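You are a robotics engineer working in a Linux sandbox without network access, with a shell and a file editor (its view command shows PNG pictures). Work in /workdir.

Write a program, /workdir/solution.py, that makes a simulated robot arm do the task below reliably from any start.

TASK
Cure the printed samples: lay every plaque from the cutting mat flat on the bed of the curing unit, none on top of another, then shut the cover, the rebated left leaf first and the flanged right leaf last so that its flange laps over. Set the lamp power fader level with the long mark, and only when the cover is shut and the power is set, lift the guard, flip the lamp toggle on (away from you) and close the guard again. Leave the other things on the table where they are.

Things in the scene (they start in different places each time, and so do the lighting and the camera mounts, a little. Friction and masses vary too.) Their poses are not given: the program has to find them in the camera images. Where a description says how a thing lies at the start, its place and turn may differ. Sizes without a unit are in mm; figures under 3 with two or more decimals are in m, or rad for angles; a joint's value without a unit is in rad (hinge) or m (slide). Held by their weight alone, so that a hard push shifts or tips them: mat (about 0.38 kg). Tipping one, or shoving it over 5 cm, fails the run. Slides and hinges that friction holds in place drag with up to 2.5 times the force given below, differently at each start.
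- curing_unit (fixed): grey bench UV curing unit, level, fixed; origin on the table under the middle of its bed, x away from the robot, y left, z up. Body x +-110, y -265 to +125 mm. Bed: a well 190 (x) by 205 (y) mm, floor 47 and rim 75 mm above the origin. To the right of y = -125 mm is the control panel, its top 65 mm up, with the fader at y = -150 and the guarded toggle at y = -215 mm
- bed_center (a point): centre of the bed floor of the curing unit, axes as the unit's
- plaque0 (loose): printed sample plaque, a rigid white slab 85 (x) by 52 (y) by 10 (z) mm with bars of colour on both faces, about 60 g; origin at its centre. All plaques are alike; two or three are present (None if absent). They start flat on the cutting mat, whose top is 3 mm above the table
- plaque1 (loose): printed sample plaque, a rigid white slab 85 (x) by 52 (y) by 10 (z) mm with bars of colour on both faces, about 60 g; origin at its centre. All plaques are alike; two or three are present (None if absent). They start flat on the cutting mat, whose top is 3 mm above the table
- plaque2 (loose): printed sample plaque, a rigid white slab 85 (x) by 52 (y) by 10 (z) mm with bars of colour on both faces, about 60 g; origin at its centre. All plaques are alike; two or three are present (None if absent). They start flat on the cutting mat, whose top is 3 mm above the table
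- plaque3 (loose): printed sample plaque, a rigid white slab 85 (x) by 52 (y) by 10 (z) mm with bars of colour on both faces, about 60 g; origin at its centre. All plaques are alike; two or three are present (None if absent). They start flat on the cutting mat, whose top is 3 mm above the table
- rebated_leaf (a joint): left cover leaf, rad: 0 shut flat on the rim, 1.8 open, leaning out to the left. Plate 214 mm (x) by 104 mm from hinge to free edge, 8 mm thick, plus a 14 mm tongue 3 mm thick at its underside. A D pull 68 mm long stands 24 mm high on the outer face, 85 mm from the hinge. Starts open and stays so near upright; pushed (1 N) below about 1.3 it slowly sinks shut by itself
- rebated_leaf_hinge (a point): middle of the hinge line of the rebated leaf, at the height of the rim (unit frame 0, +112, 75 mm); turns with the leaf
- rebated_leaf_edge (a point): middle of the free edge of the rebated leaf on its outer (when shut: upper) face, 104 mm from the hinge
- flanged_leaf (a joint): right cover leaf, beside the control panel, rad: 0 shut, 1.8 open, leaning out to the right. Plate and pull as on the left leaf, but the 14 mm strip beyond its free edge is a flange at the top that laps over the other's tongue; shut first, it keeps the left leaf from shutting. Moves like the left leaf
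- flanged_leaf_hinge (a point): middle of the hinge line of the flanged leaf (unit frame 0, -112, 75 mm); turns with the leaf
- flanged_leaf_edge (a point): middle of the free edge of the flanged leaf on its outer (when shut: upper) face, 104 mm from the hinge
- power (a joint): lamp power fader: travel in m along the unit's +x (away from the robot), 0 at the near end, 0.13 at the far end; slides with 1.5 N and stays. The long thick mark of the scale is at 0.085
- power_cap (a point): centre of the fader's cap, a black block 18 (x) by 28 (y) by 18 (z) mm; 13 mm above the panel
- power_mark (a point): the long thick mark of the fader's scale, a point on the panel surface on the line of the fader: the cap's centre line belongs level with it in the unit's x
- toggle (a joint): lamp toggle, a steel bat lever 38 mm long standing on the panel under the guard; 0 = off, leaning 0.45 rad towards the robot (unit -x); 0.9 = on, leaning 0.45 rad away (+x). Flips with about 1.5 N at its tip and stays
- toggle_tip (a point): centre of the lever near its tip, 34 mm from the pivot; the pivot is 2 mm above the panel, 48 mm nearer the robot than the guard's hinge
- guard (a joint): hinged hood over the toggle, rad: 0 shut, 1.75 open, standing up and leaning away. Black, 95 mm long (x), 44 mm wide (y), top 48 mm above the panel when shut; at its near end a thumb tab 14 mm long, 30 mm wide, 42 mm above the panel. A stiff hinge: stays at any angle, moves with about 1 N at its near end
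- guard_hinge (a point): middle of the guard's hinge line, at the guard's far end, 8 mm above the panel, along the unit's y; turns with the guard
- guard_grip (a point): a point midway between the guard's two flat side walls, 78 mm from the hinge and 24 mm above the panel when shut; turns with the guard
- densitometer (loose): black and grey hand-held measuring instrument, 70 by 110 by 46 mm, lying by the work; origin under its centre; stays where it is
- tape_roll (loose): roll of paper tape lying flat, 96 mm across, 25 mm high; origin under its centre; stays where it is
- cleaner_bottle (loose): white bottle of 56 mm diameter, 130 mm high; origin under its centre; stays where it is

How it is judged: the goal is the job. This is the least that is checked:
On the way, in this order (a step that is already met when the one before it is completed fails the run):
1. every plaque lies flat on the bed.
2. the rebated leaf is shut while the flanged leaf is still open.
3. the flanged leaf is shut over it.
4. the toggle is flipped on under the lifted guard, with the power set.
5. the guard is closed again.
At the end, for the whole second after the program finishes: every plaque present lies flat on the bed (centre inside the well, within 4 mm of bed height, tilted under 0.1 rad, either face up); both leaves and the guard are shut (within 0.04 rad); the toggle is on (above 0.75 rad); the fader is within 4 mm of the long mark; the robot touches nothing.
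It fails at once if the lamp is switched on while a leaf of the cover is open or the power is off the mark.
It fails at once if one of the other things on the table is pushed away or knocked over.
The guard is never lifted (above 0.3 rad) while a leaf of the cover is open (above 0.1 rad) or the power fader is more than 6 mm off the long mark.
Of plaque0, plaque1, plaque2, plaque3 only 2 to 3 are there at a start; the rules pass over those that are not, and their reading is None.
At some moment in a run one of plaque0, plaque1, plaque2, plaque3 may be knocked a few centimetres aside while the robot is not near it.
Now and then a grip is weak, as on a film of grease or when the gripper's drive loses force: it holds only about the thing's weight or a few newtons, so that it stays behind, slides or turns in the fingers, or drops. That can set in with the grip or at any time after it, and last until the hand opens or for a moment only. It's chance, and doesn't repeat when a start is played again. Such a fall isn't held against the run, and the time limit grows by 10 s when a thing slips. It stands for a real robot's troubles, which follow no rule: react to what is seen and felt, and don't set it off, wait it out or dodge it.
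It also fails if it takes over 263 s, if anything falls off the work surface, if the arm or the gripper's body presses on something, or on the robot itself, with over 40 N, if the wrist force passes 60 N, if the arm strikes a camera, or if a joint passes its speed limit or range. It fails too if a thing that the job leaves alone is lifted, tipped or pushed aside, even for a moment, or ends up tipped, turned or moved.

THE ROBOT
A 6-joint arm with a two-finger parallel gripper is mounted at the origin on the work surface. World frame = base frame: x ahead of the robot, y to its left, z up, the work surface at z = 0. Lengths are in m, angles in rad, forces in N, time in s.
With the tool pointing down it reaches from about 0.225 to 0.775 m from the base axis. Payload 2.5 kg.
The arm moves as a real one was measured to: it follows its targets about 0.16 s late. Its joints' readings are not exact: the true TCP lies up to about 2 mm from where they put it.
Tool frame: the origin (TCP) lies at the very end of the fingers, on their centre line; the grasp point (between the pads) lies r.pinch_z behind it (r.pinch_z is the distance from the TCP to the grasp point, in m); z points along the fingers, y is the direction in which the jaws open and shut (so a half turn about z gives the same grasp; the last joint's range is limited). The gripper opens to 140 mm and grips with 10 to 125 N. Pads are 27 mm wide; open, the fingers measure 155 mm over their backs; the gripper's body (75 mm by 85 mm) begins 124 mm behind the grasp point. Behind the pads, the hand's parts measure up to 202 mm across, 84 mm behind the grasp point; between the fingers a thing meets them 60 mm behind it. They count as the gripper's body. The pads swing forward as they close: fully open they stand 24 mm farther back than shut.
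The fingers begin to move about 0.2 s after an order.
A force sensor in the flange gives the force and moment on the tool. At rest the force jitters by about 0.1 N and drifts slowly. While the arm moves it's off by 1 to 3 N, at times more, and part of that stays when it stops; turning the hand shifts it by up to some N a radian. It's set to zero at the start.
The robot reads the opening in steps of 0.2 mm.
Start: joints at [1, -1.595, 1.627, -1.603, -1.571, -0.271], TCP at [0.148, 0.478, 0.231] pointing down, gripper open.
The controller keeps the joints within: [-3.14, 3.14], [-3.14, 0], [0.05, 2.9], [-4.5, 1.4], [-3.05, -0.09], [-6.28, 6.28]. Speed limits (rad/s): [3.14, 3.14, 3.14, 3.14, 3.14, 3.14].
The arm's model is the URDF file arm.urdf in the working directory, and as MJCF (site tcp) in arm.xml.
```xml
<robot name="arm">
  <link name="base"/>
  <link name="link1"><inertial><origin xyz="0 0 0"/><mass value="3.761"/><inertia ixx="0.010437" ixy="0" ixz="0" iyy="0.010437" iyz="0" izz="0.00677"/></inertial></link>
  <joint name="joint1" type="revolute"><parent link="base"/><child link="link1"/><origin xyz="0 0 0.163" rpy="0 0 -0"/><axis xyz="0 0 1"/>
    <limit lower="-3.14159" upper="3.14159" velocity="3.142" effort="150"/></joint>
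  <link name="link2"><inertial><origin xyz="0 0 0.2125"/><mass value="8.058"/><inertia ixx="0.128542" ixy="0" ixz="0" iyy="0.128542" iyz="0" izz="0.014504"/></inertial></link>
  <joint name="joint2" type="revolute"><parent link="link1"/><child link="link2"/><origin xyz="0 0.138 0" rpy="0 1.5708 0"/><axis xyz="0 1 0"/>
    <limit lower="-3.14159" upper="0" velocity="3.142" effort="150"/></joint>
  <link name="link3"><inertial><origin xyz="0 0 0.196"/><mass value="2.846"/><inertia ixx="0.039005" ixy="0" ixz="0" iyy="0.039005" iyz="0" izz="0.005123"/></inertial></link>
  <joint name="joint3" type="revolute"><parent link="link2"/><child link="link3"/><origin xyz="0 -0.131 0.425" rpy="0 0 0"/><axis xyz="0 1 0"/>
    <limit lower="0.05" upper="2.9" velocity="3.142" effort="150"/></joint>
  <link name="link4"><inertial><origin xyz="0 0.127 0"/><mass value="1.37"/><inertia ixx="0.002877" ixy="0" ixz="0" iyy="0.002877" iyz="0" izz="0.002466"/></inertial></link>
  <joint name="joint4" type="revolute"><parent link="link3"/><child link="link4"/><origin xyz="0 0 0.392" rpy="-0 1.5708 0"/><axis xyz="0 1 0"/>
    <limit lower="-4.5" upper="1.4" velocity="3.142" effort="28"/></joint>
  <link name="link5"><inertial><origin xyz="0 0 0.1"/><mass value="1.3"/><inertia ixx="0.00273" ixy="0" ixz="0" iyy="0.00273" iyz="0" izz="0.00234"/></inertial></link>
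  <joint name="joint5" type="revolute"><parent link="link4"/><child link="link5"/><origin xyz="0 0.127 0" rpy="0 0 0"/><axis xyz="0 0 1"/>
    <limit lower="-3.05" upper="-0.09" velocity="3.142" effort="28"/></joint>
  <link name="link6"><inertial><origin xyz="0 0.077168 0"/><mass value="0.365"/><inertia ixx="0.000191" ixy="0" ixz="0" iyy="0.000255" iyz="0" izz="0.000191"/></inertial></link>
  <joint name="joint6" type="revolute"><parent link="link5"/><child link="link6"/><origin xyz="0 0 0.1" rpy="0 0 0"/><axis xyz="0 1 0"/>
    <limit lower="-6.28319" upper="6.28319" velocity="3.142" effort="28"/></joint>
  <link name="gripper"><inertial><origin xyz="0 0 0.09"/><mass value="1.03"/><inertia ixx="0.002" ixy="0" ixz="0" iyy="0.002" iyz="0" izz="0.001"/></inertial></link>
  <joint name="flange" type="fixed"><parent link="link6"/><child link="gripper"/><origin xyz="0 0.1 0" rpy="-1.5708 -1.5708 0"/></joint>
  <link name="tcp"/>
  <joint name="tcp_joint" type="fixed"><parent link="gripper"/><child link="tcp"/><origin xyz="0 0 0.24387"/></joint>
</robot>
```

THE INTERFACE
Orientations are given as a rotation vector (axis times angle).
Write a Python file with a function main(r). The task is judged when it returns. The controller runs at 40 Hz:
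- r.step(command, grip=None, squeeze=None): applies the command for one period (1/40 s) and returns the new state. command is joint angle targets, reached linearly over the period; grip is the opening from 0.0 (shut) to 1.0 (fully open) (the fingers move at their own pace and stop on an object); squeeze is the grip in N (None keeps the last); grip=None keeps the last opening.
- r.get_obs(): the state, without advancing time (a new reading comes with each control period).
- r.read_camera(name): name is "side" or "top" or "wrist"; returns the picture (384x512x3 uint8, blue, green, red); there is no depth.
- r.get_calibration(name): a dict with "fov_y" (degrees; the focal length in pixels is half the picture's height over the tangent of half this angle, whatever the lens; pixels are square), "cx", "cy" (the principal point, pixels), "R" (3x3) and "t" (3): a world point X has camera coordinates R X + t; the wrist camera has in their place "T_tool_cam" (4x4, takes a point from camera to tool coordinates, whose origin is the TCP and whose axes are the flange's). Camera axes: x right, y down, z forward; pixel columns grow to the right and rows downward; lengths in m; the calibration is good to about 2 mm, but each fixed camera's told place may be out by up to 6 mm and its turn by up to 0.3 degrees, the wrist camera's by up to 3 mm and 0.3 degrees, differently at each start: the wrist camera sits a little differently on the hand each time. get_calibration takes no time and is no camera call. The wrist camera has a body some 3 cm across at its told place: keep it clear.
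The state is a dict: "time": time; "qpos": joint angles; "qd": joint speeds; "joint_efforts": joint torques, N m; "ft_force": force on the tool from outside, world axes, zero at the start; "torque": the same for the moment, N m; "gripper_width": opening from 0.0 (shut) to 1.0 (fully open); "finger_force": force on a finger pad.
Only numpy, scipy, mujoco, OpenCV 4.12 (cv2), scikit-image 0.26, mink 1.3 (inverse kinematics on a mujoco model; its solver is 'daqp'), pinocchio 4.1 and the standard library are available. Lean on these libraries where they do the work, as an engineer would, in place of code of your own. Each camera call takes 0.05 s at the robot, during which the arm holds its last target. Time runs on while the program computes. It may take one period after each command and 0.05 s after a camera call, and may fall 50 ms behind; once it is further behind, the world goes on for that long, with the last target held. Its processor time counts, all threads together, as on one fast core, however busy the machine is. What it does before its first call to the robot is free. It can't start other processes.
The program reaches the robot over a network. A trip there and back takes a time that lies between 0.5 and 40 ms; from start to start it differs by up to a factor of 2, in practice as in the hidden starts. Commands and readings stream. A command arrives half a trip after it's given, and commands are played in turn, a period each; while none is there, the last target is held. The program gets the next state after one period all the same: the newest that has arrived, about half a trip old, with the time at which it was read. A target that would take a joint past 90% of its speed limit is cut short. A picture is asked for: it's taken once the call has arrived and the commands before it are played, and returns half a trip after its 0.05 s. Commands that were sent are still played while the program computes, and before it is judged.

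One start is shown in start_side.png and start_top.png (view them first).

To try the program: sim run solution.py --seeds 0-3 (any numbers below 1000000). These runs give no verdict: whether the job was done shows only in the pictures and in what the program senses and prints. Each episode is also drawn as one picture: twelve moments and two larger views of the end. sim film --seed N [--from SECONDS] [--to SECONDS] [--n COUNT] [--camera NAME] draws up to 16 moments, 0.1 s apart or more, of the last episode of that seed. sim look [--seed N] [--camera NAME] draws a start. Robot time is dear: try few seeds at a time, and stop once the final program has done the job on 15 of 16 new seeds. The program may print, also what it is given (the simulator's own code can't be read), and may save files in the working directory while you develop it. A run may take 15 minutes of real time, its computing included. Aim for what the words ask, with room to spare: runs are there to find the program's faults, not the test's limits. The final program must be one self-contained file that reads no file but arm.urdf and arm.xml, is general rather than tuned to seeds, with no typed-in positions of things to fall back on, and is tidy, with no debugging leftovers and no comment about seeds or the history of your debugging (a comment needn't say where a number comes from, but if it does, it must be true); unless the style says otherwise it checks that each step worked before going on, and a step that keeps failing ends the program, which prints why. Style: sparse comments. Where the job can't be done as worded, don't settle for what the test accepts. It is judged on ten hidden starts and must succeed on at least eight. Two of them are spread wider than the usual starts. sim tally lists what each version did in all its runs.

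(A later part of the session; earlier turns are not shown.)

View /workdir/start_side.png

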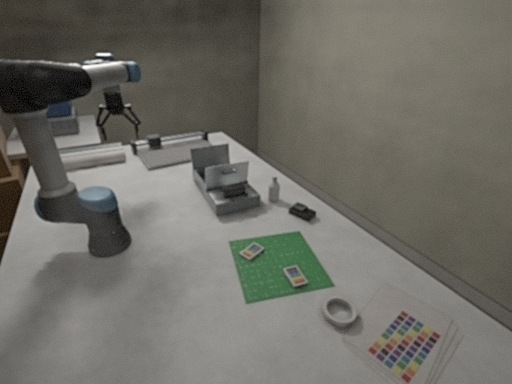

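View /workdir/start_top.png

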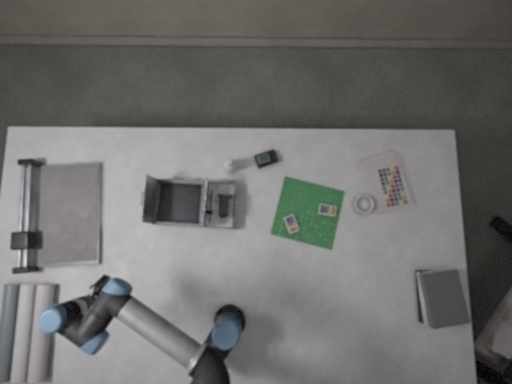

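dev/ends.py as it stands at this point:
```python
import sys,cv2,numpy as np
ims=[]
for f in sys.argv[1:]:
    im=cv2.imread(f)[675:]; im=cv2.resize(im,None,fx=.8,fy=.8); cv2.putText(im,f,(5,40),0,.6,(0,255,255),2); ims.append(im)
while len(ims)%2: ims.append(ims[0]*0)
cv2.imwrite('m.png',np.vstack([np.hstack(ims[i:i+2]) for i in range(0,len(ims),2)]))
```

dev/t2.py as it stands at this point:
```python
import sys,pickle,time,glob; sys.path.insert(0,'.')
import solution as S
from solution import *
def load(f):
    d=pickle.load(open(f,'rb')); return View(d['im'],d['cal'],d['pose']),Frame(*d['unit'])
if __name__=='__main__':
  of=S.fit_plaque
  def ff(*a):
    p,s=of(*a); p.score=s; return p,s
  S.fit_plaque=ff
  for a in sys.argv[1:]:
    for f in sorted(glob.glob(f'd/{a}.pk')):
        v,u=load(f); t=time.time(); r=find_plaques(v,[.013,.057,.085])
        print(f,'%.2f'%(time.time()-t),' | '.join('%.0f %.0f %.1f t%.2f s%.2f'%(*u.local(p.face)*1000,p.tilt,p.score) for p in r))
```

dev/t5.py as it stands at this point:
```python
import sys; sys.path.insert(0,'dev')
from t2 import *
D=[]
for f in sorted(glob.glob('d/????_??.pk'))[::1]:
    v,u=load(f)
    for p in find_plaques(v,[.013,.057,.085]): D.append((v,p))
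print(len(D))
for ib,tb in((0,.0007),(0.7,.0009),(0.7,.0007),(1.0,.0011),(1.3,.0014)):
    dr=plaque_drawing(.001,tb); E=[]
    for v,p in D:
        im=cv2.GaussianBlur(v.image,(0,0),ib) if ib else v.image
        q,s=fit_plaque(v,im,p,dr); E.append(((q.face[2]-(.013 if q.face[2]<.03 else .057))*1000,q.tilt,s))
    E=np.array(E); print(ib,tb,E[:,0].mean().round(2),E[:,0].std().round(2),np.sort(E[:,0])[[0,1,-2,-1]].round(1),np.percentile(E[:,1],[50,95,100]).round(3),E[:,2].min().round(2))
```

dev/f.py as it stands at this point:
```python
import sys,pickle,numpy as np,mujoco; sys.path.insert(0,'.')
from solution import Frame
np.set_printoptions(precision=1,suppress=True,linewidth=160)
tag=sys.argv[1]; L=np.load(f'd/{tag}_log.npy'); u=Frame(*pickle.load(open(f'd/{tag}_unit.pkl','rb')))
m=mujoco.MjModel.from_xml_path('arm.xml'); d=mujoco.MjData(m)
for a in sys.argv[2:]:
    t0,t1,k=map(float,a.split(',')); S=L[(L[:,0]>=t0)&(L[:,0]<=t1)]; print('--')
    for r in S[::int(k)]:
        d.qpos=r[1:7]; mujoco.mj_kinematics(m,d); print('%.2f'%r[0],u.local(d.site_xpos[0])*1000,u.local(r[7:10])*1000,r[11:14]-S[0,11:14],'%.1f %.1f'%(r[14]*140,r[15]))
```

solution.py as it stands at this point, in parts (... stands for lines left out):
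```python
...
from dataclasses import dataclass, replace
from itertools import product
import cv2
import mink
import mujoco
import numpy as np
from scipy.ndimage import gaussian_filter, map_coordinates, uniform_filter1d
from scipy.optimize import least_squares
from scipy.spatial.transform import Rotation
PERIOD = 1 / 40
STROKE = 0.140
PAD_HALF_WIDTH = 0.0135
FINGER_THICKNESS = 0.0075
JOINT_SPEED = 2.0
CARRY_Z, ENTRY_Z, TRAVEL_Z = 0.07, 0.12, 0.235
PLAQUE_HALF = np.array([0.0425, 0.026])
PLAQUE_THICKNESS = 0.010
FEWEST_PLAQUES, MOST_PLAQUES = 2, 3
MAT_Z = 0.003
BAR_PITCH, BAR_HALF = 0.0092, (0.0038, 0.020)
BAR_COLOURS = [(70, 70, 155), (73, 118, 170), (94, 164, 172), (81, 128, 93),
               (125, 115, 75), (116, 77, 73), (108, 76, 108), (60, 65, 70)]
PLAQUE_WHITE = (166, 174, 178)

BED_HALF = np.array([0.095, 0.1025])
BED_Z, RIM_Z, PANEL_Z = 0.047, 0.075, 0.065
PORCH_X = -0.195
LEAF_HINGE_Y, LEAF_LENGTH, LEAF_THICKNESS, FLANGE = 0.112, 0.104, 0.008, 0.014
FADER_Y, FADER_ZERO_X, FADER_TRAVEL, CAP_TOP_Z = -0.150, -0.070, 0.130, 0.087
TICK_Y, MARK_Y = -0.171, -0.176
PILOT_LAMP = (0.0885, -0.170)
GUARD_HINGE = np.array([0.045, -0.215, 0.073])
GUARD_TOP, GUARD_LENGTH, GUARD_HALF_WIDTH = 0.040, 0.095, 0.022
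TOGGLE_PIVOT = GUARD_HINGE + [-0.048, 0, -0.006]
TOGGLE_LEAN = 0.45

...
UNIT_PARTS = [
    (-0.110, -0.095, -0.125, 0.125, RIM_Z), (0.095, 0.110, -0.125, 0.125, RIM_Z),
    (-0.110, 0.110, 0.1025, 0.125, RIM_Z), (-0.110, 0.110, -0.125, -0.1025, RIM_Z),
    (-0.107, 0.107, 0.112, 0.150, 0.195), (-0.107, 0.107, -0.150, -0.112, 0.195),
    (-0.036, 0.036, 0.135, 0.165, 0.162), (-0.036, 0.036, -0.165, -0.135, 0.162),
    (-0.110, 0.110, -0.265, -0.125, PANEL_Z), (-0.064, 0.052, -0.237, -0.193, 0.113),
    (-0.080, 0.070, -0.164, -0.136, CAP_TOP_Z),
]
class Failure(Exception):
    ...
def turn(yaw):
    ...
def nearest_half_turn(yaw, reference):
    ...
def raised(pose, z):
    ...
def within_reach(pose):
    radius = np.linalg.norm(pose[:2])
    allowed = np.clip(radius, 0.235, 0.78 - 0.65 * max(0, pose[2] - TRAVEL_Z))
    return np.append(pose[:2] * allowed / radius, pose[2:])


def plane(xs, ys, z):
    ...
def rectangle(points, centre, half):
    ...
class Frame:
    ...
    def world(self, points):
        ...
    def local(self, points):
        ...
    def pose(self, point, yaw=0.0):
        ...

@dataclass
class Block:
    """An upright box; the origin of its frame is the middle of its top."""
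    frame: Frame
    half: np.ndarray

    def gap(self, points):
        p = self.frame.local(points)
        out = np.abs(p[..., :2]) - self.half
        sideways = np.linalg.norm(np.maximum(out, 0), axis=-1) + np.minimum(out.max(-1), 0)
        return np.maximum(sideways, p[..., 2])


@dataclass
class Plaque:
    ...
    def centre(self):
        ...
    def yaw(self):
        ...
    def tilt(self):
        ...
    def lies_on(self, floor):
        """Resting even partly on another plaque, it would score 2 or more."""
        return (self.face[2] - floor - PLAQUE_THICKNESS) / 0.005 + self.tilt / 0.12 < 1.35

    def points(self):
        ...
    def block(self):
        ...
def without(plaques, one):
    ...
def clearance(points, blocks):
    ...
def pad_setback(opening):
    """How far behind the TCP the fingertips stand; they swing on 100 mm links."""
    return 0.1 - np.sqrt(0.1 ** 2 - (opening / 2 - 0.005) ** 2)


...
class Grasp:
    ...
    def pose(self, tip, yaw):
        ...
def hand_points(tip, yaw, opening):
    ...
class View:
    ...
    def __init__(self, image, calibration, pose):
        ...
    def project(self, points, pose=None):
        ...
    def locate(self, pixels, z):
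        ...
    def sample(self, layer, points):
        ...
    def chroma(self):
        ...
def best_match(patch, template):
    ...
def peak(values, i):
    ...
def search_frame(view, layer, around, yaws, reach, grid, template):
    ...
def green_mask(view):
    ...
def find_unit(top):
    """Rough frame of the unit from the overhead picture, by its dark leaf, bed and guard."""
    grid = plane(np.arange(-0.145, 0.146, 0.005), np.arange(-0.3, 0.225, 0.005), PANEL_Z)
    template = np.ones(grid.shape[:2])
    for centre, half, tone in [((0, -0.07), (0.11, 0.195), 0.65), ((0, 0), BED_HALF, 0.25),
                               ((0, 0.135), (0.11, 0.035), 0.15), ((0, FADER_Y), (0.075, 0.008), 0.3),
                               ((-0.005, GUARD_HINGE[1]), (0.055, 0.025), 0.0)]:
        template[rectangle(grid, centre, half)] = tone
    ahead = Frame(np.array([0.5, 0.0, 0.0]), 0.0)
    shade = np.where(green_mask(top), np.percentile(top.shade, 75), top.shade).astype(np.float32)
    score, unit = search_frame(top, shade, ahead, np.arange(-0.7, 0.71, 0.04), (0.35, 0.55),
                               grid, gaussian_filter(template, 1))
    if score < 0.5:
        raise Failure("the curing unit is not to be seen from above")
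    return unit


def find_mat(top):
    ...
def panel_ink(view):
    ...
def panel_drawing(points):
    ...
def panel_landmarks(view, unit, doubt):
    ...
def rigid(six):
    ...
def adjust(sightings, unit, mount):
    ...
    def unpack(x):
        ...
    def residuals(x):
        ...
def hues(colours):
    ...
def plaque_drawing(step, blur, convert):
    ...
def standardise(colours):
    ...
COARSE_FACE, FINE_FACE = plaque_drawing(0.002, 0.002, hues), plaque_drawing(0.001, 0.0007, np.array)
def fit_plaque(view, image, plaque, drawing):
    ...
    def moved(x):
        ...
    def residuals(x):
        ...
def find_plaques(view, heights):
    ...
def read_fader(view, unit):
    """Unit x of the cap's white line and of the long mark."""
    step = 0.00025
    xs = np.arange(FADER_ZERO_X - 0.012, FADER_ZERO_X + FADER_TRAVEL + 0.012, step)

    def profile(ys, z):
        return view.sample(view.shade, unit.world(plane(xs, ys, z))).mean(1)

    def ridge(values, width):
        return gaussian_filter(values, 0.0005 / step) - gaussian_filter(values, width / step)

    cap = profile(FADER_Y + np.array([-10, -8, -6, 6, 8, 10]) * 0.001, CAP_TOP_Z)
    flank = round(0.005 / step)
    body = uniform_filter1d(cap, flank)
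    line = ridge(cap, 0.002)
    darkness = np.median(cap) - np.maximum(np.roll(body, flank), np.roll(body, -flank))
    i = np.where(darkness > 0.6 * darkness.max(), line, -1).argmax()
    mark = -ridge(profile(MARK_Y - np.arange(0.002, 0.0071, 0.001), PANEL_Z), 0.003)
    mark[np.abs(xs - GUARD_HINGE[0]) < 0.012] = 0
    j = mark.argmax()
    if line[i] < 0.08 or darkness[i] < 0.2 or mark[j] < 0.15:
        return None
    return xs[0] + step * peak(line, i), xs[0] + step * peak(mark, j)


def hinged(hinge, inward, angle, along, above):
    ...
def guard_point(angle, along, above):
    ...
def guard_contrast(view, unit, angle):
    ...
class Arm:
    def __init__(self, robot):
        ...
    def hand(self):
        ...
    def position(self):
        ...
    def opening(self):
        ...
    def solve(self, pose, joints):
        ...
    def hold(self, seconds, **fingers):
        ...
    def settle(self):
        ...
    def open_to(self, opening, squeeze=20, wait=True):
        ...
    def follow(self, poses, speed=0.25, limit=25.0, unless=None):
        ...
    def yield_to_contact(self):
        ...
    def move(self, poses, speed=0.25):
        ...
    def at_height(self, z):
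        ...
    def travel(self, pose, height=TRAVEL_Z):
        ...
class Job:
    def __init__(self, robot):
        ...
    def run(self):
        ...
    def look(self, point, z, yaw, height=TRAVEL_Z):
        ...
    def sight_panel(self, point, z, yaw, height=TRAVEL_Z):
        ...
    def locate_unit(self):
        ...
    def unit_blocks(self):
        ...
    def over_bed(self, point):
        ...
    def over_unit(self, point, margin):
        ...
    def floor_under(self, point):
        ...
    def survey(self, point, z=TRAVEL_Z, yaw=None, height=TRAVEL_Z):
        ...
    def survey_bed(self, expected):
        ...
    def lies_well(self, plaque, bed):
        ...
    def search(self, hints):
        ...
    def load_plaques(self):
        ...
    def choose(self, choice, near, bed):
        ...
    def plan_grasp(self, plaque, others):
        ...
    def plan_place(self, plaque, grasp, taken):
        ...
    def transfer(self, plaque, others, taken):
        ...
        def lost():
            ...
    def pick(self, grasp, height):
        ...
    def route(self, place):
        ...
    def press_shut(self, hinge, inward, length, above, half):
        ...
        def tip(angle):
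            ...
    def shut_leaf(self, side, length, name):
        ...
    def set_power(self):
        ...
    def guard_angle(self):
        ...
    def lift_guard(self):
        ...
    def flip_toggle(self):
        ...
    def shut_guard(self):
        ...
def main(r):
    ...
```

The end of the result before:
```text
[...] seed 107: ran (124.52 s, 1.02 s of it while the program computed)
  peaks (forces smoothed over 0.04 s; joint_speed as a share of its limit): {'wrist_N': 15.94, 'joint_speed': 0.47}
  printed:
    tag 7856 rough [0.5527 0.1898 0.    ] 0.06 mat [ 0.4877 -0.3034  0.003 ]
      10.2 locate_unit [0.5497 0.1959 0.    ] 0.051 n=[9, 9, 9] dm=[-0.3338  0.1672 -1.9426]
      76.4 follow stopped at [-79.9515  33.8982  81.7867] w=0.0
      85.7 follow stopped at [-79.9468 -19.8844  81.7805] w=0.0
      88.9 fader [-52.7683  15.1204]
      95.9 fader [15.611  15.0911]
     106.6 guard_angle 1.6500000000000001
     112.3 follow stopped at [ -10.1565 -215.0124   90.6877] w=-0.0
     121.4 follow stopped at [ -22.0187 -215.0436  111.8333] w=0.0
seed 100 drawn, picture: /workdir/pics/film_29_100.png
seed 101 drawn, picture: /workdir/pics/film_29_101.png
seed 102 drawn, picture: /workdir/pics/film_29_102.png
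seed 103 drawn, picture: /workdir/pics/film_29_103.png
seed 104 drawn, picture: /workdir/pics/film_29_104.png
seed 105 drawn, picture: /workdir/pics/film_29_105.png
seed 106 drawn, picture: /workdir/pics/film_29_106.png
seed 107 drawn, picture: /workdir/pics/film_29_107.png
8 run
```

```bash
cd /workdir; python3 dev/ends.py pics/film_29_10?.png; sed -n '/^# -* the arm/,$p' solution.py
```

View /workdir/m.png

```text
# ---------------------------------------------------------------- the arm

class Arm:
    def __init__(self, robot):
        self.configuration = mink.Configuration(mujoco.MjModel.from_xml_path("arm.xml"))
        self.task = mink.FrameTask("tcp", "site", position_cost=1.0, orientation_cost=0.3)
        self.robot = robot
        self.state = robot.get_obs()
        self.joints = np.array(self.state["qpos"])
        hand = self.hand()
        self.target = np.append(hand[:3, 3], np.arctan2(hand[1, 0], hand[0, 0]))

    def hand(self):
        self.configuration.update(np.array(self.state["qpos"]))
        return self.configuration.get_transform_frame_to_world("tcp", "site").as_matrix()

    def position(self):
        return self.hand()[:3, 3]

    def opening(self):
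        return self.state["gripper_width"] * STROKE

    def solve(self, pose, joints):
        rotation = mink.SO3.from_matrix(turn(pose[3]) @ np.diag([1.0, -1, -1]))
        self.task.set_target(mink.SE3.from_rotation_and_translation(rotation, pose[:3]))
        self.configuration.update(joints)
        for _ in range(20):
            velocity = mink.solve_ik(self.configuration, [self.task], 1.0, "daqp", 1e-8)
            self.configuration.integrate_inplace(velocity, 1.0)
            if np.abs(self.task.compute_error(self.configuration)).max() < 1e-4:
                return self.configuration.q.copy()
        raise Failure(f"the hand cannot reach {np.round(pose, 3)}")

    def hold(self, seconds, **fingers):
        forces = []
        for _ in range(max(1, round(seconds / PERIOD))):
            self.state = self.robot.step(self.joints, **fingers)
            forces.append(self.state["ft_force"])
        return np.mean(forces, 0)

    def settle(self):
        for _ in range(30):
            self.hold(PERIOD)
            if np.abs(self.state["qpos"] - self.joints).max() < 8e-4 and np.abs(self.state["qd"]).max() < 0.012:
                return

    def open_to(self, opening, squeeze=20, wait=True):
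        self.hold(PERIOD, grip=opening / STROKE, squeeze=squeeze)
        if wait:
            self.hold(0.35)
            for _ in range(20):
                before = self.opening()
                self.hold(0.125)
                if abs(self.opening() - before) < 0.0005:
                    break

    def follow(self, poses, speed=0.25, limit=25.0, unless=None):
        """Move through the poses. Returns False if a force over `limit`, or `unless`, stopped it."""
        poses = np.vstack([self.target, poses])
        steps = np.diff(poses, axis=0)
        durations = np.maximum(np.linalg.norm(steps[:, :3], axis=1) / speed, np.abs(steps[:, 3]) / 1.1)
        times = np.append(0, np.cumsum(durations + 1e-6))
        ramp = 5 + 2 * round(speed * 20)
        clock = np.arange(-(ramp // 2), times[-1] / PERIOD + ramp // 2 + 1) * PERIOD
        path = np.stack([np.interp(clock, times, column) for column in poses.T], 1)
        rest = self.hold(0.075)
        for pose in uniform_filter1d(path, ramp, axis=0, mode="nearest"):
            joints, self.target = self.solve(pose, self.joints), pose
            periods = 1 + int(np.abs(joints - self.joints).max() / (JOINT_SPEED * PERIOD))
            for self.joints in np.linspace(self.joints, joints, periods + 1)[1:]:
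                if np.linalg.norm(self.hold(PERIOD) - rest) > limit:
                    return self.yield_to_contact()
            if unless and unless():
                self.settle()
                return False
        for _ in range(7):
            if np.linalg.norm(self.hold(PERIOD) - rest) > limit:
                return self.yield_to_contact()
        return True

    def yield_to_contact(self):
        self.target = np.append(self.position(), self.target[3])
        self.joints = self.solve(self.target, self.joints)
        self.hold(0.25)
        return False

    def move(self, poses, speed=0.25):
        if not self.follow(poses, speed):
            raise Failure(f"the hand ran into something at {np.round(self.target[:3], 3)}")

    def at_height(self, z):
        return raised(self.target, z)

    def travel(self, pose, height=TRAVEL_Z):
        """Go to a pose by way of a safe height."""
        self.move([self.at_height(max(height, self.target[2])), raised(pose, max(height, pose[2])), pose])


# ---------------------------------------------------------------- the job

class Job:
    def __init__(self, robot):
        self.robot = robot
        self.arm = Arm(robot)
        self.lens = robot.get_calibration("wrist")
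        self.mount = np.array(self.lens["T_tool_cam"])
        self.sightings = []
        self.snags = []
        calibration = robot.get_calibration("top")
        to_camera = np.eye(4)
        to_camera[:3, :3], to_camera[:3, 3] = calibration["R"], calibration["t"]
        top = View(robot.read_camera("top"), calibration, np.linalg.inv(to_camera))
        self.unit, self.mat = find_unit(top), find_mat(top)

    def run(self):
        self.locate_unit()
        self.load_plaques()
        self.shut_leaf(+1, LEAF_LENGTH, "rebated")
        self.shut_leaf(-1, LEAF_LENGTH + FLANGE, "flanged")
        self.set_power()
        self.lift_guard()
        self.flip_toggle()
        self.shut_guard()
        self.arm.move([self.arm.at_height(TRAVEL_Z)])

    def look(self, point, z, yaw, height=TRAVEL_Z):
        """A wrist picture with the camera nearly over `point` and the TCP at height z."""
        xy = point[:2] - 0.04 * turn(yaw)[:2, 0]
        self.arm.travel(within_reach(np.array([*xy, z, yaw])), height)
        self.arm.settle()
        return View(self.robot.read_camera("wrist"), self.lens, self.arm.hand() @ self.mount)

    def sight_panel(self, point, z, yaw, height=TRAVEL_Z):
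        view = self.look(self.unit.world(point), z, self.unit.yaw + yaw, height)
        landmarks = panel_landmarks(view, self.unit, 0.02 if self.sightings else 0.12)
        if landmarks:
            self.sightings.append((view, self.arm.hand(), *landmarks))
            self.unit, self.mount = adjust(self.sightings, self.unit, np.array(self.lens["T_tool_cam"]))
            view.pose = self.arm.hand() @ self.mount
        return view

    def locate_unit(self):
        """Views with the hand turned different ways tell the unit's place from the camera's seat."""
        self.arm.move([self.arm.at_height(TRAVEL_Z + 0.02)])
        for attempt in range(3):
            for yaw in (0, 1.4, -1.4):
                aim = (0.02 * attempt, -0.225 - 0.02 * np.sin(yaw) - 0.03 * attempt, 0)
                self.sight_panel(aim, TRAVEL_Z + (0.0 if self.sightings else 0.04), yaw)
                if len(self.sightings) >= 3:
                    return
        raise Failure("the markings on the control panel were not recognised")

    # ---- plaques

    def unit_blocks(self):
        return [Block(Frame(self.unit.world([(x0 + x1) / 2, (y0 + y1) / 2, top]), self.unit.yaw),
                      np.array([x1 - x0, y1 - y0]) / 2) for x0, x1, y0, y1, top in UNIT_PARTS]

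    def over_bed(self, point):
        return rectangle(self.unit.local(point), (0, 0), BED_HALF + 0.02)

    def over_unit(self, point, margin):
        return rectangle(self.unit.local(point), (0, -0.057), np.array([0.11, 0.208]) + margin)

    def floor_under(self, point):
        if self.over_bed(point):
            return BED_Z
        if self.over_unit(point, 0):
            return PANEL_Z
        return MAT_Z if self.mat.gap(np.append(point[:2], -1)) < 0.02 else 0.0

    def survey(self, point, z=TRAVEL_Z, yaw=None, height=TRAVEL_Z):
        view = self.look(point, z, self.unit.yaw if yaw is None else yaw, height)
        return find_plaques(view, np.array([MAT_Z, BED_Z, RIM_Z]) + PLAQUE_THICKNESS)

    def survey_bed(self, expected):
        """The plaques on the bed, and any seen around it. Looks from aside too if some are missing."""
        self.arm.move([self.arm.at_height(TRAVEL_Z)])
        self.arm.open_to(STROKE, wait=False)
        quarters = np.clip(np.round((self.arm.target[3] - self.unit.yaw) / (np.pi / 2)), -1, 1)
        bed, around = [], []
        for aside in (0, 0.05, -0.05):
            seen = self.survey(self.unit.world([aside, 0, 0]), yaw=self.unit.yaw + quarters * np.pi / 2)
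            bed = max(bed, [p for p in seen if self.over_bed(p.centre)], key=len)
            around = [p for p in seen if not self.over_bed(p.centre)] or around
            if len(bed) >= expected:
                break
        return bed, around

    def lies_well(self, plaque, bed):
        """Flat on the bed's floor, and resting neither on the rim nor on another plaque."""
        outline = plaque.points()
        overlaps = any(clearance(outline - [0, 0, 1], [p.block()]) < -0.004 for p in without(bed, plaque))
        inside = rectangle(self.unit.local(outline), (0, 0), BED_HALF + 0.004).all()
        return inside and plaque.lies_on(BED_Z) and not overlaps

    def search(self, hints):
        """The plaques outside the bed at the first of these places that shows any."""
        for point in hints:
            found = [p for p in self.survey(point, TRAVEL_Z + 0.06) if not self.over_bed(p.centre)]
            if found:
                return found
        return []

    def load_plaques(self):
        self.arm.open_to(STROKE, wait=False)
        porch = self.unit.world([PORCH_X, -0.05, 0])
        mat = self.mat.frame.origin + self.unit.world([0.05, 0, 0]) - self.unit.origin
        farther = [(porch + mat) / 2, porch, self.unit.world([0, -0.22, 0])]
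        farther += [mat + 0.13 * turn(a)[:, 0] for a in np.arange(4) * np.pi / 2]
        total, bed, hints = FEWEST_PLAQUES, [], []
        for _ in range(12):
            astray = [p for p in bed if not self.lies_well(p, bed)]
            choice = astray or self.search(hints + [mat] + (farther if len(bed) < MOST_PLAQUES else []))
            if not choice and len(bed) >= total:
                return
            if not choice:
                raise Failure(f"only {len(bed)} of {total} plaques could be found")
            total = min(max(total, len(bed) + (0 if astray else len(choice))), MOST_PLAQUES)
            plaque, others, taken = self.choose(choice, bed if astray else choice, bed)
            adds_one = not self.over_bed(plaque.centre)
            lost_at = self.transfer(plaque, others, taken)
            bed, around = self.survey_bed(len(bed) + (adds_one and lost_at is None))
            hints = ([] if lost_at is None else [lost_at]) + [p.centre for p in around]
        raise Failure("the plaques could not be laid on the bed")

    def choose(self, choice, near, bed):
        """The plaque to move next, its neighbours, and the plaques that take up room on the bed."""
        # Of two that overlap, the upper one goes first: it also matches the picture better.
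        plaque = max(choice, key=lambda p: p.face[2] + 0.2 * p.match + self.plan_grasp(p, without(near, p)).merit)
        others = without(near, plaque)
        grasp = self.plan_grasp(plaque, others)
        # One that lies badly on the bed may hide another, so its own place is avoided if possible.
        for taken in (bed, without(bed, plaque)):
            if self.plan_place(plaque, grasp, taken) is not None:
                return plaque, others, taken
        in_the_way = min(without(bed, plaque), key=lambda p: np.linalg.norm(self.unit.local(p.centre)[:2]))
        return in_the_way, without(bed, in_the_way), without(bed, in_the_way)

    def plan_grasp(self, plaque, others):
        """The roomiest grasp, by preference across the middle and with both fingers over the mat."""
        blocks = self.unit_blocks() + [p.block() for p in others] + self.snags
        floor = self.floor_under(plaque.centre)
        lowest, flat = floor + 0.0025, plaque.lies_on(floor)
        by_mat = self.mat.gap(plaque.centre - [0, 0, 1]) < 0.06
        grasps = []
        for jaw, shifts in ((1, (0, -0.012, 0.012, -0.024, 0.024)), (0, (0, -0.01, 0.01))):
            axis, width = plaque.axes[:, jaw], 2 * PLAQUE_HALF[jaw]
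            yaw = np.arctan2(axis[1], axis[0]) - np.pi / 2
            for shift, spare, depth in product(shifts, (0.02, 0.01), (0.002, -0.001)):
                tip = plaque.centre + shift * plaque.axes[:, 1 - jaw]
                tip[2] = lowest if flat else max(lowest, tip[2] - depth - abs(axis[2]) * width / 2)
                points = hand_points(tip, yaw, width + spare)
                room = clearance(points, blocks)
                off_mat = max(0, self.mat.gap(points[points[:, 2] == tip[2]] - [0, 0, 1]).max()) if by_mat else 0
                merit = (min(room, 0.006) + 3 * min(room - 0.002, 0) + 0.2 * spare + 0.3 * depth - 0.1 * abs(shift)
                         - 0.002 * (jaw == 0) - 0.15 * off_mat - (0 if flat else 0.02 * abs(axis[2])))
                grasps.append(Grasp(tip, yaw, width, width + spare, merit))
        return max(grasps, key=lambda grasp: grasp.merit)

    def plan_place(self, plaque, grasp, taken):
        """The hand pose that sets the plaque down on a free part of the bed, or None.

        Where there is room for the plaque but not for the fingers, it is let go from just above.
        """
        blocks = self.unit_blocks() + [p.block() for p in taken]
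        hang = max(0.0025, grasp.tip[2] - plaque.points()[:, 2].min() + PLAQUE_THICKNESS)
        spots = [(0.043, 0.048), (-0.043, -0.048), (-0.043, 0.048), (0.043, -0.048)]
        spots += product(np.linspace(0.063, -0.063, 13), np.linspace(0.07, -0.07, 15))
        options = []
        for quarter, (x, y) in product((1, 0), spots):
            yaw = nearest_half_turn(self.unit.yaw + quarter * np.pi / 2, np.clip(grasp.yaw, -1.2, 1.2))
            swing = turn(yaw - grasp.yaw)
            centre = self.unit.world([x, y, 0])
            room = clearance(Plaque(centre, swing @ turn(plaque.yaw)).points(), blocks)
            for fall in (0.001, 0.013, 0.031) if room > 0 else ():
                tip = np.append((centre + swing @ (grasp.tip - plaque.centre))[:2], BED_Z + hang + fall)
                finger_room = clearance(hand_points(tip, yaw, grasp.width + 0.012), blocks)
                if min(room, finger_room) > 0.009 and fall < 0.01:
                    return grasp.pose(tip, yaw)
                if finger_room > 0.002:
                    options.append((min(room, finger_room + 0.002, 0.008) - 0.15 * fall, grasp.pose(tip, yaw)))
        return max(options, key=lambda option: option[0])[1] if options else None

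    def transfer(self, plaque, others, taken):
        """Carry one plaque to the bed. Returns where it got away, if it did."""
        arm = self.arm
        yaw = nearest_half_turn(self.plan_grasp(plaque, others).yaw, self.unit.yaw)
        height = TRAVEL_Z if self.over_unit(plaque.centre, 0.07) else 0.13
        for aside, rise in ((0, 0), (0.04, 0.05)):
            seen = self.survey(plaque.centre + aside * turn(yaw)[:, 1], height + rise, yaw,
                               height if rise else TRAVEL_Z)
            seen.sort(key=lambda p: np.linalg.norm(p.centre - plaque.centre))
            if seen and np.linalg.norm(seen[0].centre - plaque.centre) < 0.04:
                break
        else:
            return plaque.centre
        plaque = seen[0]
        others = seen[1:] + [p for p in others if all(np.linalg.norm(p.face - s.face) > 0.008 for s in seen)]
        grasp = self.plan_grasp(plaque, others)
        grasp.yaw = nearest_half_turn(grasp.yaw, np.clip(yaw, -1.2, 1.2))
        place = self.plan_place(plaque, grasp, taken)
        if place is None or not self.pick(grasp, height):
            return plaque.centre

        def lost():
            return arm.opening() < grasp.width - 0.008

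        if not (arm.follow([arm.at_height(arm.target[2] + 0.015)], 0.06, unless=lost)
                and arm.follow(self.route(place), 0.2, unless=lost)):
            if not lost():
                raise Failure("the plaque ran into something on its way")
            return arm.position()
        if arm.follow([place + [0, 0, 0.018, 0]], 0.07, limit=8, unless=lost):
            arm.follow([place], 0.02, limit=6, unless=lost)
        if not lost():
            arm.open_to(grasp.width + 0.012)
        arm.move([arm.at_height(ENTRY_Z)], 0.12)
        return None

    def pick(self, grasp, height):
        arm, pose = self.arm, grasp.pose(grasp.tip, grasp.yaw)
        arm.open_to(grasp.opening, wait=False)
        arm.travel(pose + [0, 0, 0.07, 0], height)
        if not (arm.follow([pose + [0, 0, 0.028, 0]], 0.1, limit=10) and arm.follow([pose], 0.025, limit=6)):
            if arm.target[2] > pose[2] + 0.003:
                for side in (-1, 1):
                    finger = arm.target[:3] + side * turn(grasp.yaw)[:, 1] * (grasp.opening / 2 + FINGER_THICKNESS)
                    self.snags.append(Block(Frame(finger + [0, 0, 0.005], grasp.yaw), np.array([0.005, 0.002])))
                return False
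            arm.move([arm.at_height(arm.target[2] + 0.0015)], 0.02)
        arm.open_to(0, squeeze=25)
        held = -0.008 < arm.opening() - grasp.width < 0.005
        if not held:
            arm.open_to(grasp.opening)
        return held

    def route(self, place):
        """Low over the table and in from the front, so that a dropped plaque is easy to get back."""
        arm, unit = self.arm, self.unit
        (x, y, _), goal = unit.local(arm.target[:3]), unit.local(place[:3])
        if self.over_bed(arm.target[:3]):
            return [arm.at_height(max(ENTRY_Z, arm.target[2])), raised(place, max(ENTRY_Z, arm.target[2]))]
        if y < -0.28:
            corners = [(x, min(y, -0.34)), (min(x, PORCH_X), -0.33)]
        elif x < -0.125:
            corners = [(min(x, PORCH_X), y)]
        else:
            return [arm.at_height(TRAVEL_Z), raised(place, TRAVEL_Z), raised(place, ENTRY_Z)]
        way = [within_reach(np.append(unit.world([*corner, CARRY_Z]), place[3])) for corner in corners + [(PORCH_X, goal[1])]]
        way[0][3] = arm.target[3]
        return [arm.at_height(CARRY_Z), *way, raised(way[-1], ENTRY_Z), raised(place, ENTRY_Z)]

    # ---- cover and controls

    def press_shut(self, hinge, inward, length, above, half):
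        """Swing a lid shut with the closed fingers, `half` their half width, and feel that it is down."""
        arm, unit, overlap = self.arm, self.unit, 0.018

        def tip(angle):
            # Until the lid is upright its free edge bears on the side of the finger.
            if angle > np.pi / 2:
                touch = hinged(hinge, inward, angle, length, above) - [0, 0, overlap]
            else:
                touch = hinged(hinge, inward, angle, length - overlap, above)
            return touch - half * np.array(inward)

        arm.open_to(0, wait=False)
        entry = tip(1.8) - 0.01 * np.array(inward)
        arm.travel(unit.pose(entry + [0, 0, 0.05]), entry[2] + 0.065)
        arm.move([unit.pose(entry)], 0.1)
        felt = (arm.follow([unit.pose(tip(a)) for a in np.linspace(1.8, 0.1, 24)], 0.06, limit=20)
                and not arm.follow([unit.pose(tip(0) - [0, 0, 0.006])], 0.008, limit=7))
        error = arm.target[2] - tip(0)[2]
        arm.move([arm.at_height(arm.target[2] + 0.04)], 0.12)
        return felt and -0.005 < error < 0.0025

    def shut_leaf(self, side, length, name):
        hinge = np.array([-0.08, side * LEAF_HINGE_Y, RIM_Z])
        for _ in range(3):
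            if self.press_shut(hinge, (0, -side, 0), length, LEAF_THICKNESS, FINGER_THICKNESS):
                return
        raise Failure(f"the {name} leaf does not shut")

    def set_power(self):
        arm, unit_yaw = self.arm, np.pi / 2
        bias, aim, hover = 0.0, None, 0.15
        for attempt in range(7):
            arm.open_to(0.045, wait=False)
            view = self.sight_panel((0.005 * (attempt % 2), -0.19, 0), hover, unit_yaw, hover)
            reading = read_fader(view, self.unit)
            if reading is None:
                continue
            cap, mark = reading
            if abs(cap - mark) < 0.0015:
                return
            if aim is not None and abs(cap - aim) < 0.004:
                bias = cap - aim
            aim = mark - bias
            grasp, goal = (self.unit.pose((x, FADER_Y, PANEL_Z + 0.008), unit_yaw) for x in (cap - bias, aim))
            arm.travel(grasp + [0, 0, 0.025, 0], hover)
            if arm.follow([grasp], 0.04, limit=8):
                arm.open_to(0, squeeze=20)
                arm.follow([goal], 0.04, limit=20)
                arm.settle()
                arm.open_to(0.04)
        raise Failure("the fader could not be set to the long mark")

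    def guard_angle(self):
        views = [self.look(self.unit.world(GUARD_HINGE + [-0.02, aside, 0]), TRAVEL_Z, self.unit.yaw)
                 for aside in (-0.06, 0)]
        angles = np.arange(0, 1.77, 0.025)
        scores = [np.mean([guard_contrast(view, self.unit, a) for view in views]) for a in angles]
        if max(scores) < 0.06:
            raise Failure("the guard was not recognised")
        return angles[np.argmax(scores)]

    def lift_guard(self):
        """Pinch the guard lightly by its side walls, so that it pivots between the pads."""
        arm, angle = self.arm, 0.0
        for _ in range(5):
            # The guard trails the hand by about 0.15 rad.
            arc = [self.unit.pose(guard_point(a, 0.078, 0.026) - [0, 0, 0.011]) for a in np.linspace(angle, 1.83, 24)]
            arm.open_to(0.064, wait=False)
            arm.travel(arc[0] + [0, 0, 0.045, 0], min(arm.target[2], TRAVEL_Z))
            if arm.follow([arc[0]], 0.05, limit=8):
                arm.open_to(0, squeeze=10)
                arm.follow(arc, 0.05, limit=30, unless=lambda: arm.opening() < 0.035)
                arm.open_to(0.064)
            angle = self.guard_angle()
            if angle > 1.5:
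                return
        raise Failure("the guard does not stay up")

    def flip_toggle(self):
        """Push the lever over until it is felt against its far stop."""
        arm, unit, up = self.arm, self.unit, 0.024
        start = TOGGLE_PIVOT + [-0.03 - PAD_HALF_WIDTH, 0, up]
        stop = TOGGLE_PIVOT + [up * np.tan(TOGGLE_LEAN) - 0.005 - PAD_HALF_WIDTH, 0, up]
        arm.open_to(0, wait=False)
        for aside in (0, 0.005, -0.005):
            first, last = start + [0, aside, 0], stop + [0, aside, 0]
            arm.travel(unit.pose(first + [0, 0, 0.035]))
            felt = (arm.follow([unit.pose(first)], 0.05, limit=8)
                    and arm.follow([unit.pose(last - [0.005, 0, 0])], 0.02, limit=25)
                    and not arm.follow([unit.pose(last + [0.006, 0, 0])], 0.008, limit=8))
            error = unit.local(arm.target[:3])[0] - stop[0]
            arm.move([unit.pose(first), unit.pose(first + [0, 0, 0.035])], 0.08)
            if felt and abs(error) < 0.004:
                return
        raise Failure("the toggle was not felt to reach its stop")

    def shut_guard(self):
        for _ in range(3):
            if self.press_shut(GUARD_HINGE, (-1, 0, 0), GUARD_LENGTH + 0.005, GUARD_TOP, PAD_HALF_WIDTH):
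                return
        raise Failure("the guard does not shut")


def main(r):
    try:
        Job(r).run()
    except Failure as reason:
        print(f"Stopped: {reason}.")
```

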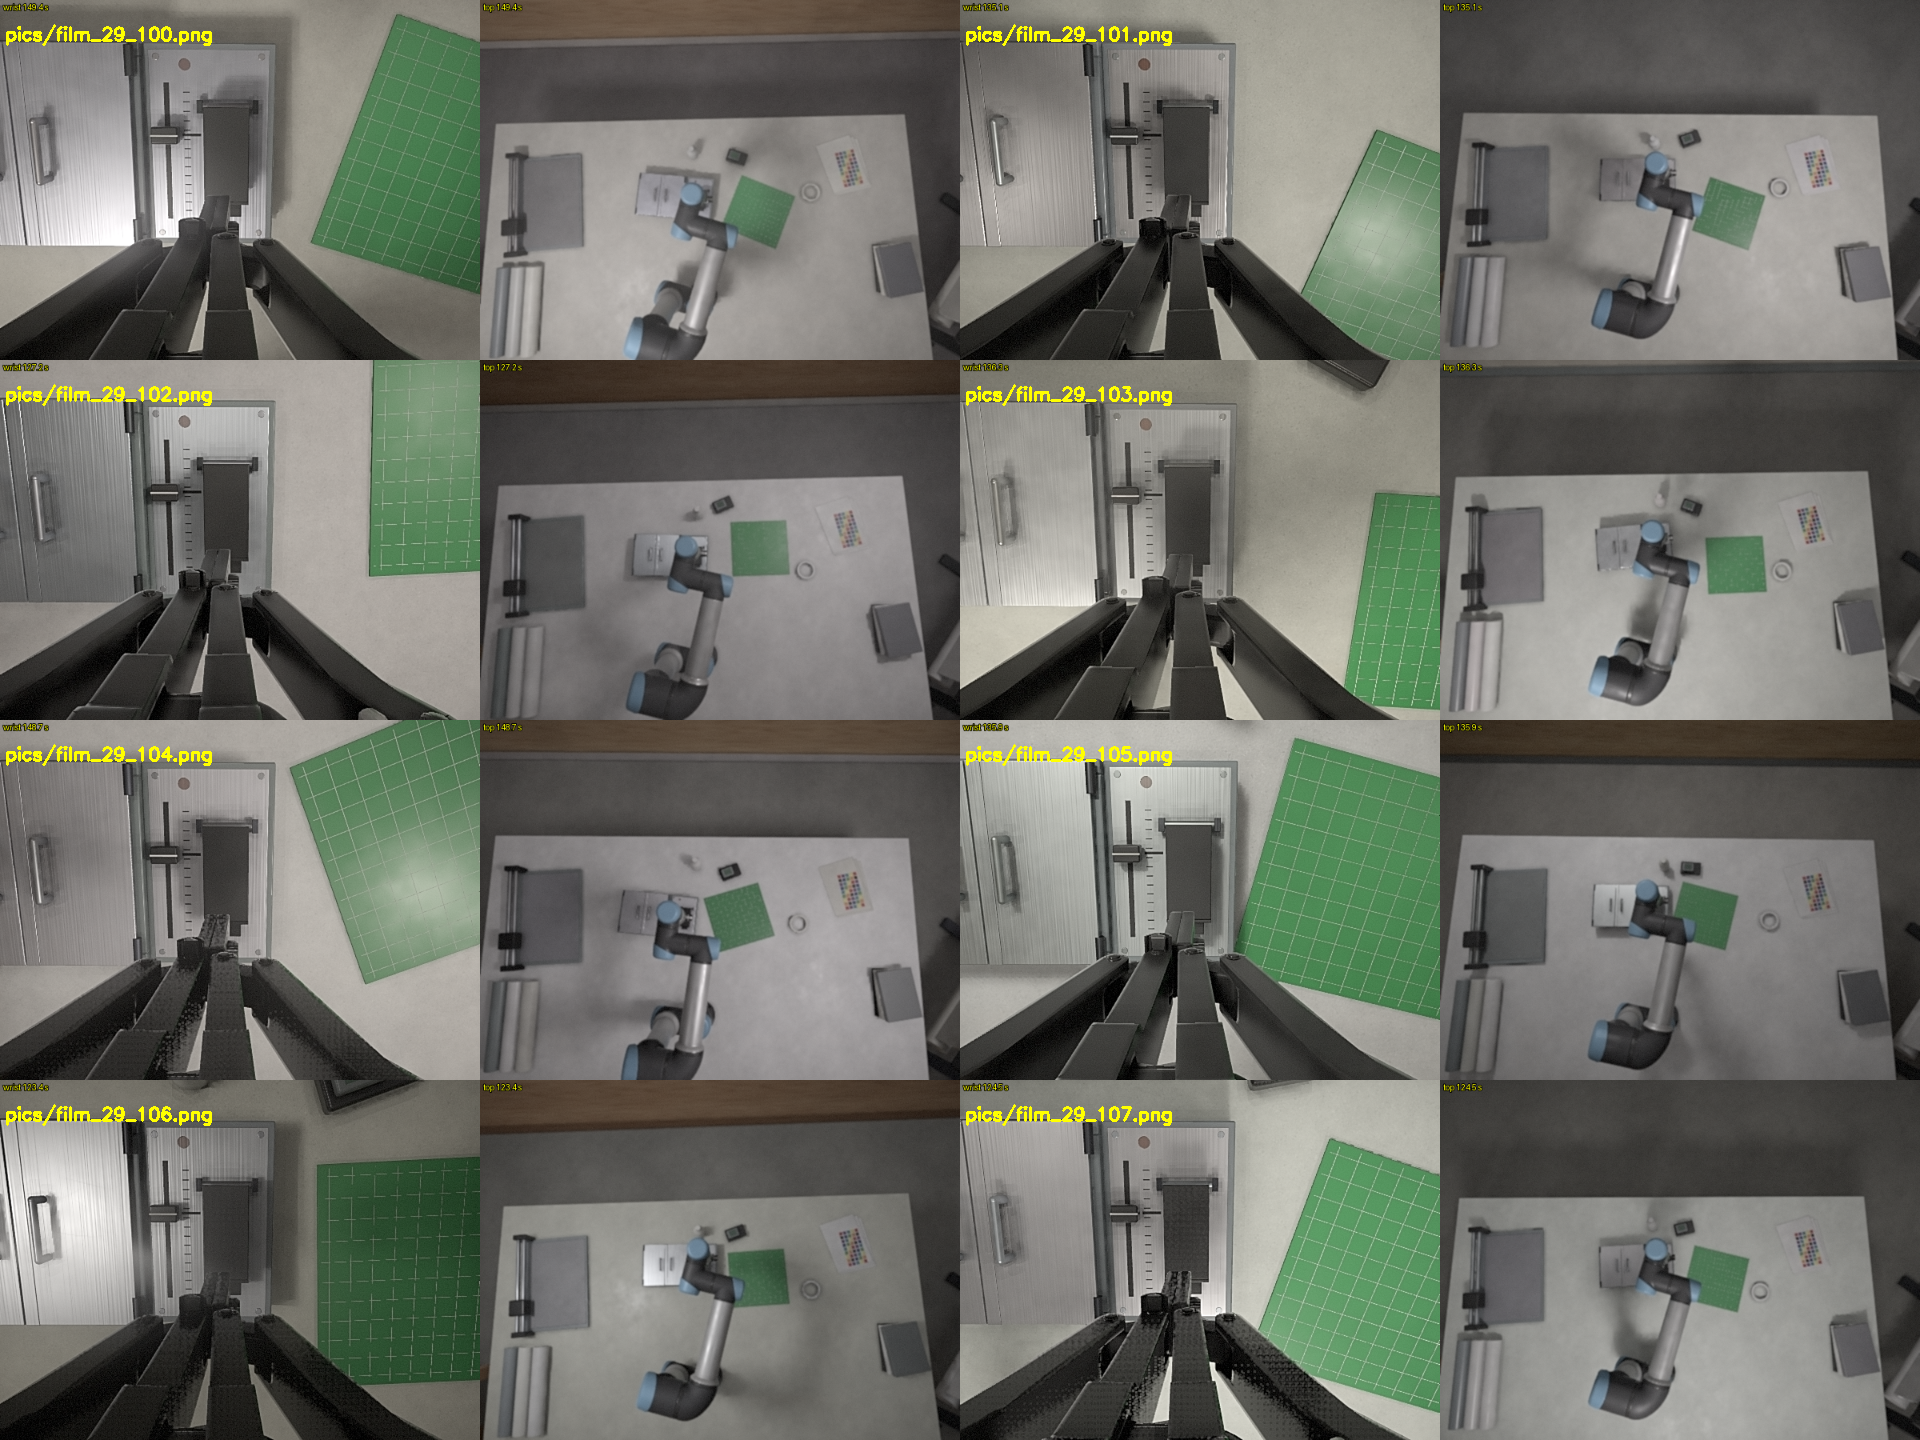

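```bash
cd /workdir; python3 - <<'E'
s=open('solution.py').read()
def rep(a,b):
    global s
    assert s.count(a)==1,a
    s=s.replace(a,b)
def cut(a,b,new):
    global s
    i=s.index(a); j=s.index(b,i); s=s[:i]+new+s[j:]
rep('''            for self.joints in np.linspace(self.joints, joints, periods + 1)[1:]:
''','''            for part in np.linspace(self.joints, joints, periods + 1)[1:]:
                self.joints = part
''')
rep("    if score < 0.5:\n        raise Failure(\"the curing","    if score < 0.4:\n        raise Failure(\"the curing")
rep('''        raise Failure("the markings on''','''        if len(self.sightings) < 2:
            raise Failure("the markings on''')
rep("they swing on 100 mm links.","modelled as a swing on 100 mm links.")
rep("it would score 2 or more.","it would score about 2 or more.")
rep("by about 0.15 rad","by about 0.2 rad")
rep('''        self.arm.move([self.arm.at_height(TRAVEL_Z)])
        self.arm.open_to(STROKE, wait=False)
''','''        self.arm.move([within_reach(self.arm.at_height(max(TRAVEL_Z, self.arm.target[2])))])
        self.arm.open_to(STROKE, wait=False)
''')
rep("0.78 - 0.65 * max(0, pose[2] - TRAVEL_Z))","min(0.79 - 0.65 * (pose[2] - TRAVEL_Z), 0.85))")
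cut("    def over_unit","    def floor_under",'''    def near_leaves(self, point):
        return rectangle(self.unit.local(point), (0, 0), (0.24, 0.295))

''')
rep("if self.over_unit(point, 0):","if rectangle(self.unit.local(point), (0, -0.195), (0.11, 0.07)):")
rep("if self.over_unit(plaque.centre, 0.07) else","if self.near_leaves(plaque.centre) else")
cut("            if not choice and len(bed) >= total:","            total = min(",'''            if not choice:
                bed, around = self.survey_bed(total)
                hints = [p.centre for p in around]
                if len(bed) >= total and all(self.lies_well(p, bed) for p in bed):
                    print(f"{len(bed)} plaques lie flat on the bed.")
                    return
                if len(bed) < total and not around:
                    raise Failure(f"only {len(bed)} of {total} plaques could be found")
                continue
            if astray:
                print("A plaque lies badly on the bed.")
''')
rep('''                raise Failure("the plaque ran into something on its way")
            return arm.position()
''','''                raise Failure("the plaque ran into something on its way")
            print("A plaque slipped from the fingers.")
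            arm.open_to(grasp.opening)
            return arm.position()
''')
rep('''        if not lost():
            arm.open_to(grasp.width + 0.012)
''','''        arm.open_to(grasp.width + 0.012)
''')
rep('''        if place is None or not self.pick(grasp, height):
''','''        if place is None or not self.pick(grasp, height):
            print("A plaque could not be picked up.")
''')
rep('''        else:
            return plaque.centre
''','''        else:
            print("A plaque is no longer where it was.")
            return plaque.centre
''')
rep('''        way = [within_reach(np.append(unit.world([*corner, CARRY_Z]), place[3])) for corner in corners + [(PORCH_X, goal[1])]]
''','''        corners.append((PORCH_X, goal[1]))
        way = [within_reach(np.append(unit.world([*corner, CARRY_Z]), place[3])) for corner in corners]
''')
rep('''        arm, unit_yaw = self.arm, np.pi / 2
        bias, aim, hover = 0.0, None, 0.15
        for attempt in range(7):
            arm.open_to(0.045, wait=False)
            view = self.sight_panel((0.005 * (attempt % 2), -0.19, 0), hover, unit_yaw, hover)
            reading = read_fader(view, self.unit)
            if reading is None:
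                continue
            cap, mark = reading
            if abs(cap - mark) < 0.0015:
                return
''','''        arm, yaw, hover = self.arm, np.pi / 2, 0.15
        bias, aim = 0.0, None
        arm.open_to(0.045, wait=False)
        for _ in range(6):
            views = (self.sight_panel((0, y, 0), hover, yaw, hover) for y in (-0.19, -0.14, -0.23, -0.1))
            reading = next(filter(None, (read_fader(view, self.unit) for view in views)), None)
            if reading is None:
                raise Failure("the fader could not be read")
            cap, mark = reading
            if abs(cap - mark) < 0.0015:
                print(f"The fader is {1000 * abs(cap - mark):.1f} mm from the long mark.")
                return
''')
rep("PANEL_Z + 0.008), unit_yaw)","PANEL_Z + 0.008), yaw)")
rep("                arm.open_to(0.04)\n","                arm.open_to(0.045)\n")
rep('''            if angle > 1.5:
''','''            print(f"The guard stands at {angle:.2f} rad.")
            if angle > 1.5:
''')
rep("    mark[np.abs(xs - GUARD_HINGE[0]) < 0.012] = 0\n    j = mark.argmax()","    j = np.where(np.abs(xs - FADER_ZERO_X - LONG_MARK) < 0.006, mark, -1).argmax()")
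rep("TICK_Y, MARK_Y = -0.171, -0.176","TICK_Y, MARK_Y, LONG_MARK = -0.171, -0.176, 0.085")
rep('''        Job(r).run()
''','''        Job(r).run()
        print("Done: the cover and the guard are shut and the lamp is on.")
''')
rep("PORCH_X = -0.195\n","PORCH_X = -0.195  # lane in front of the unit along which plaques are carried\n")
rep('''        mat = self.mat.frame.origin + self.unit.world([0.05, 0, 0]) - self.unit.origin
''','''        mat = self.mat.frame.origin + [0.05, 0, 0]  # the camera sees more on the robot's side
''')
rep('''    def gap(self, points):
        p =''','''    def gap(self, points):
        """How far the points are from the box; negative inside."""
        p =''')
rep('''        return np.maximum(sideways, p[..., 2])
''','''        return np.maximum(sideways, p[..., 2])

    def gap_in_plan(self, points):
        return self.gap(points - [0, 0, 1])
''')
rep("self.mat.gap(np.append(point[:2], -1))","self.mat.gap_in_plan(point)")
rep("clearance(outline - [0, 0, 1], [p.block()]) < -0.004","p.block().gap_in_plan(outline).min() < -0.004")
rep("self.mat.gap(plaque.centre - [0, 0, 1])","self.mat.gap_in_plan(plaque.centre)")
rep("self.mat.gap(points[points[:, 2] == tip[2]] - [0, 0, 1])","self.mat.gap_in_plan(points[points[:, 2] == tip[2]])")
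rep('''        self.snags = []
''','''        self.snags = []  # places where a finger met something unforeseen
''')
open('solution.py','w').write(s)
E
awk 'length>120{print FILENAME":"FNR": "length}' solution.py
cat > dev/t9.py <<'E'
import sys,re,inspect; sys.path.insert(0,'dev')
from t2 import *
src=inspect.getsource(read_fader).replace("    if line[i] <","    print('  line %.2f dark %.2f mark %.2f'%(line[i],darkness[i],mark[j]),end='')\n    if line[i] <"); exec(src,S.__dict__)
of=S.search_frame; first=[]
def sf(*a):
    r=of(*a); first.append(r[0]); return r
S.search_frame=sf
for tag in sorted({f[2:6] for f in glob.glob('d/????_??.pk')}):
    fs=sorted(glob.glob(f'd/{tag}_??.pk')); u=Frame(*pickle.load(open(f'd/{tag}_unit.pkl','rb'))); print(tag,end=' ')
    for f in fs[:3]: first.clear(); panel_landmarks(load(f)[0],u,.02); print('%.2f'%first[0],end=' ')
    for f in fs[-4:-2]: S.read_fader(load(f)[0],u)
    V=[load(f)[0] for f in fs[-2:]]; A=np.arange(0,1.77,.025); sc=np.array([np.mean([guard_contrast(v,u,a) for v in V]) for a in A]); print('  guard %.2f (below 1.4: %.2f)'%(sc.max(),sc[A<1.4].max()))
E
python3 dev/t9.py; grep survey o1.txt | grep -oE 'm0\.[0-9]+' | sort | uniq -c | tr '\n' ' '
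```

```text
1685 0.84 0.83 0.84   line 0.46 dark 0.69 mark 0.56  line 0.43 dark 0.68 mark 0.61  guard 0.19 (below 1.4: 0.06)
1920 0.86 0.85 0.87   line 0.42 dark 0.54 mark 0.56  line 0.47 dark 0.70 mark 0.57  guard 0.16 (below 1.4: 0.06)
4376 0.83 0.83 0.84   line 0.51 dark 0.80 mark 0.73  line 0.51 dark 0.77 mark 0.72  guard 0.15 (below 1.4: 0.08)
4416 0.83 0.85 0.85   line 0.40 dark 0.60 mark 0.56  line 0.47 dark 0.71 mark 0.59  guard 0.16 (below 1.4: 0.05)
5721 0.85 0.83 0.86   line 0.66 dark 0.91 mark 0.69  line 0.62 dark 0.92 mark 0.74  guard 0.20 (below 1.4: 0.08)
6624 0.88 0.88 0.89   line 0.60 dark 0.71 mark 0.81  line 0.64 dark 0.88 mark 0.78  guard 0.14 (below 1.4: 0.05)
7856 0.87 0.85 0.87   line 0.54 dark 0.86 mark 0.83  line 0.60 dark 0.86 mark 0.85  guard 0.15 (below 1.4: 0.05)
8707 0.84 0.84 0.86   line 0.65 dark 0.97 mark 0.91  line 0.57 dark 0.76 mark 0.81  guard 0.18 (below 1.4: 0.08)
      1 m0.76       1 m0.78       1 m0.82       2 m0.83       1 m0.86       1 m0.88       1 m0.89       1 m0.91       1 m0.94       2 m0.95       8 m0.96      65 m0.97      40 m0.98
```

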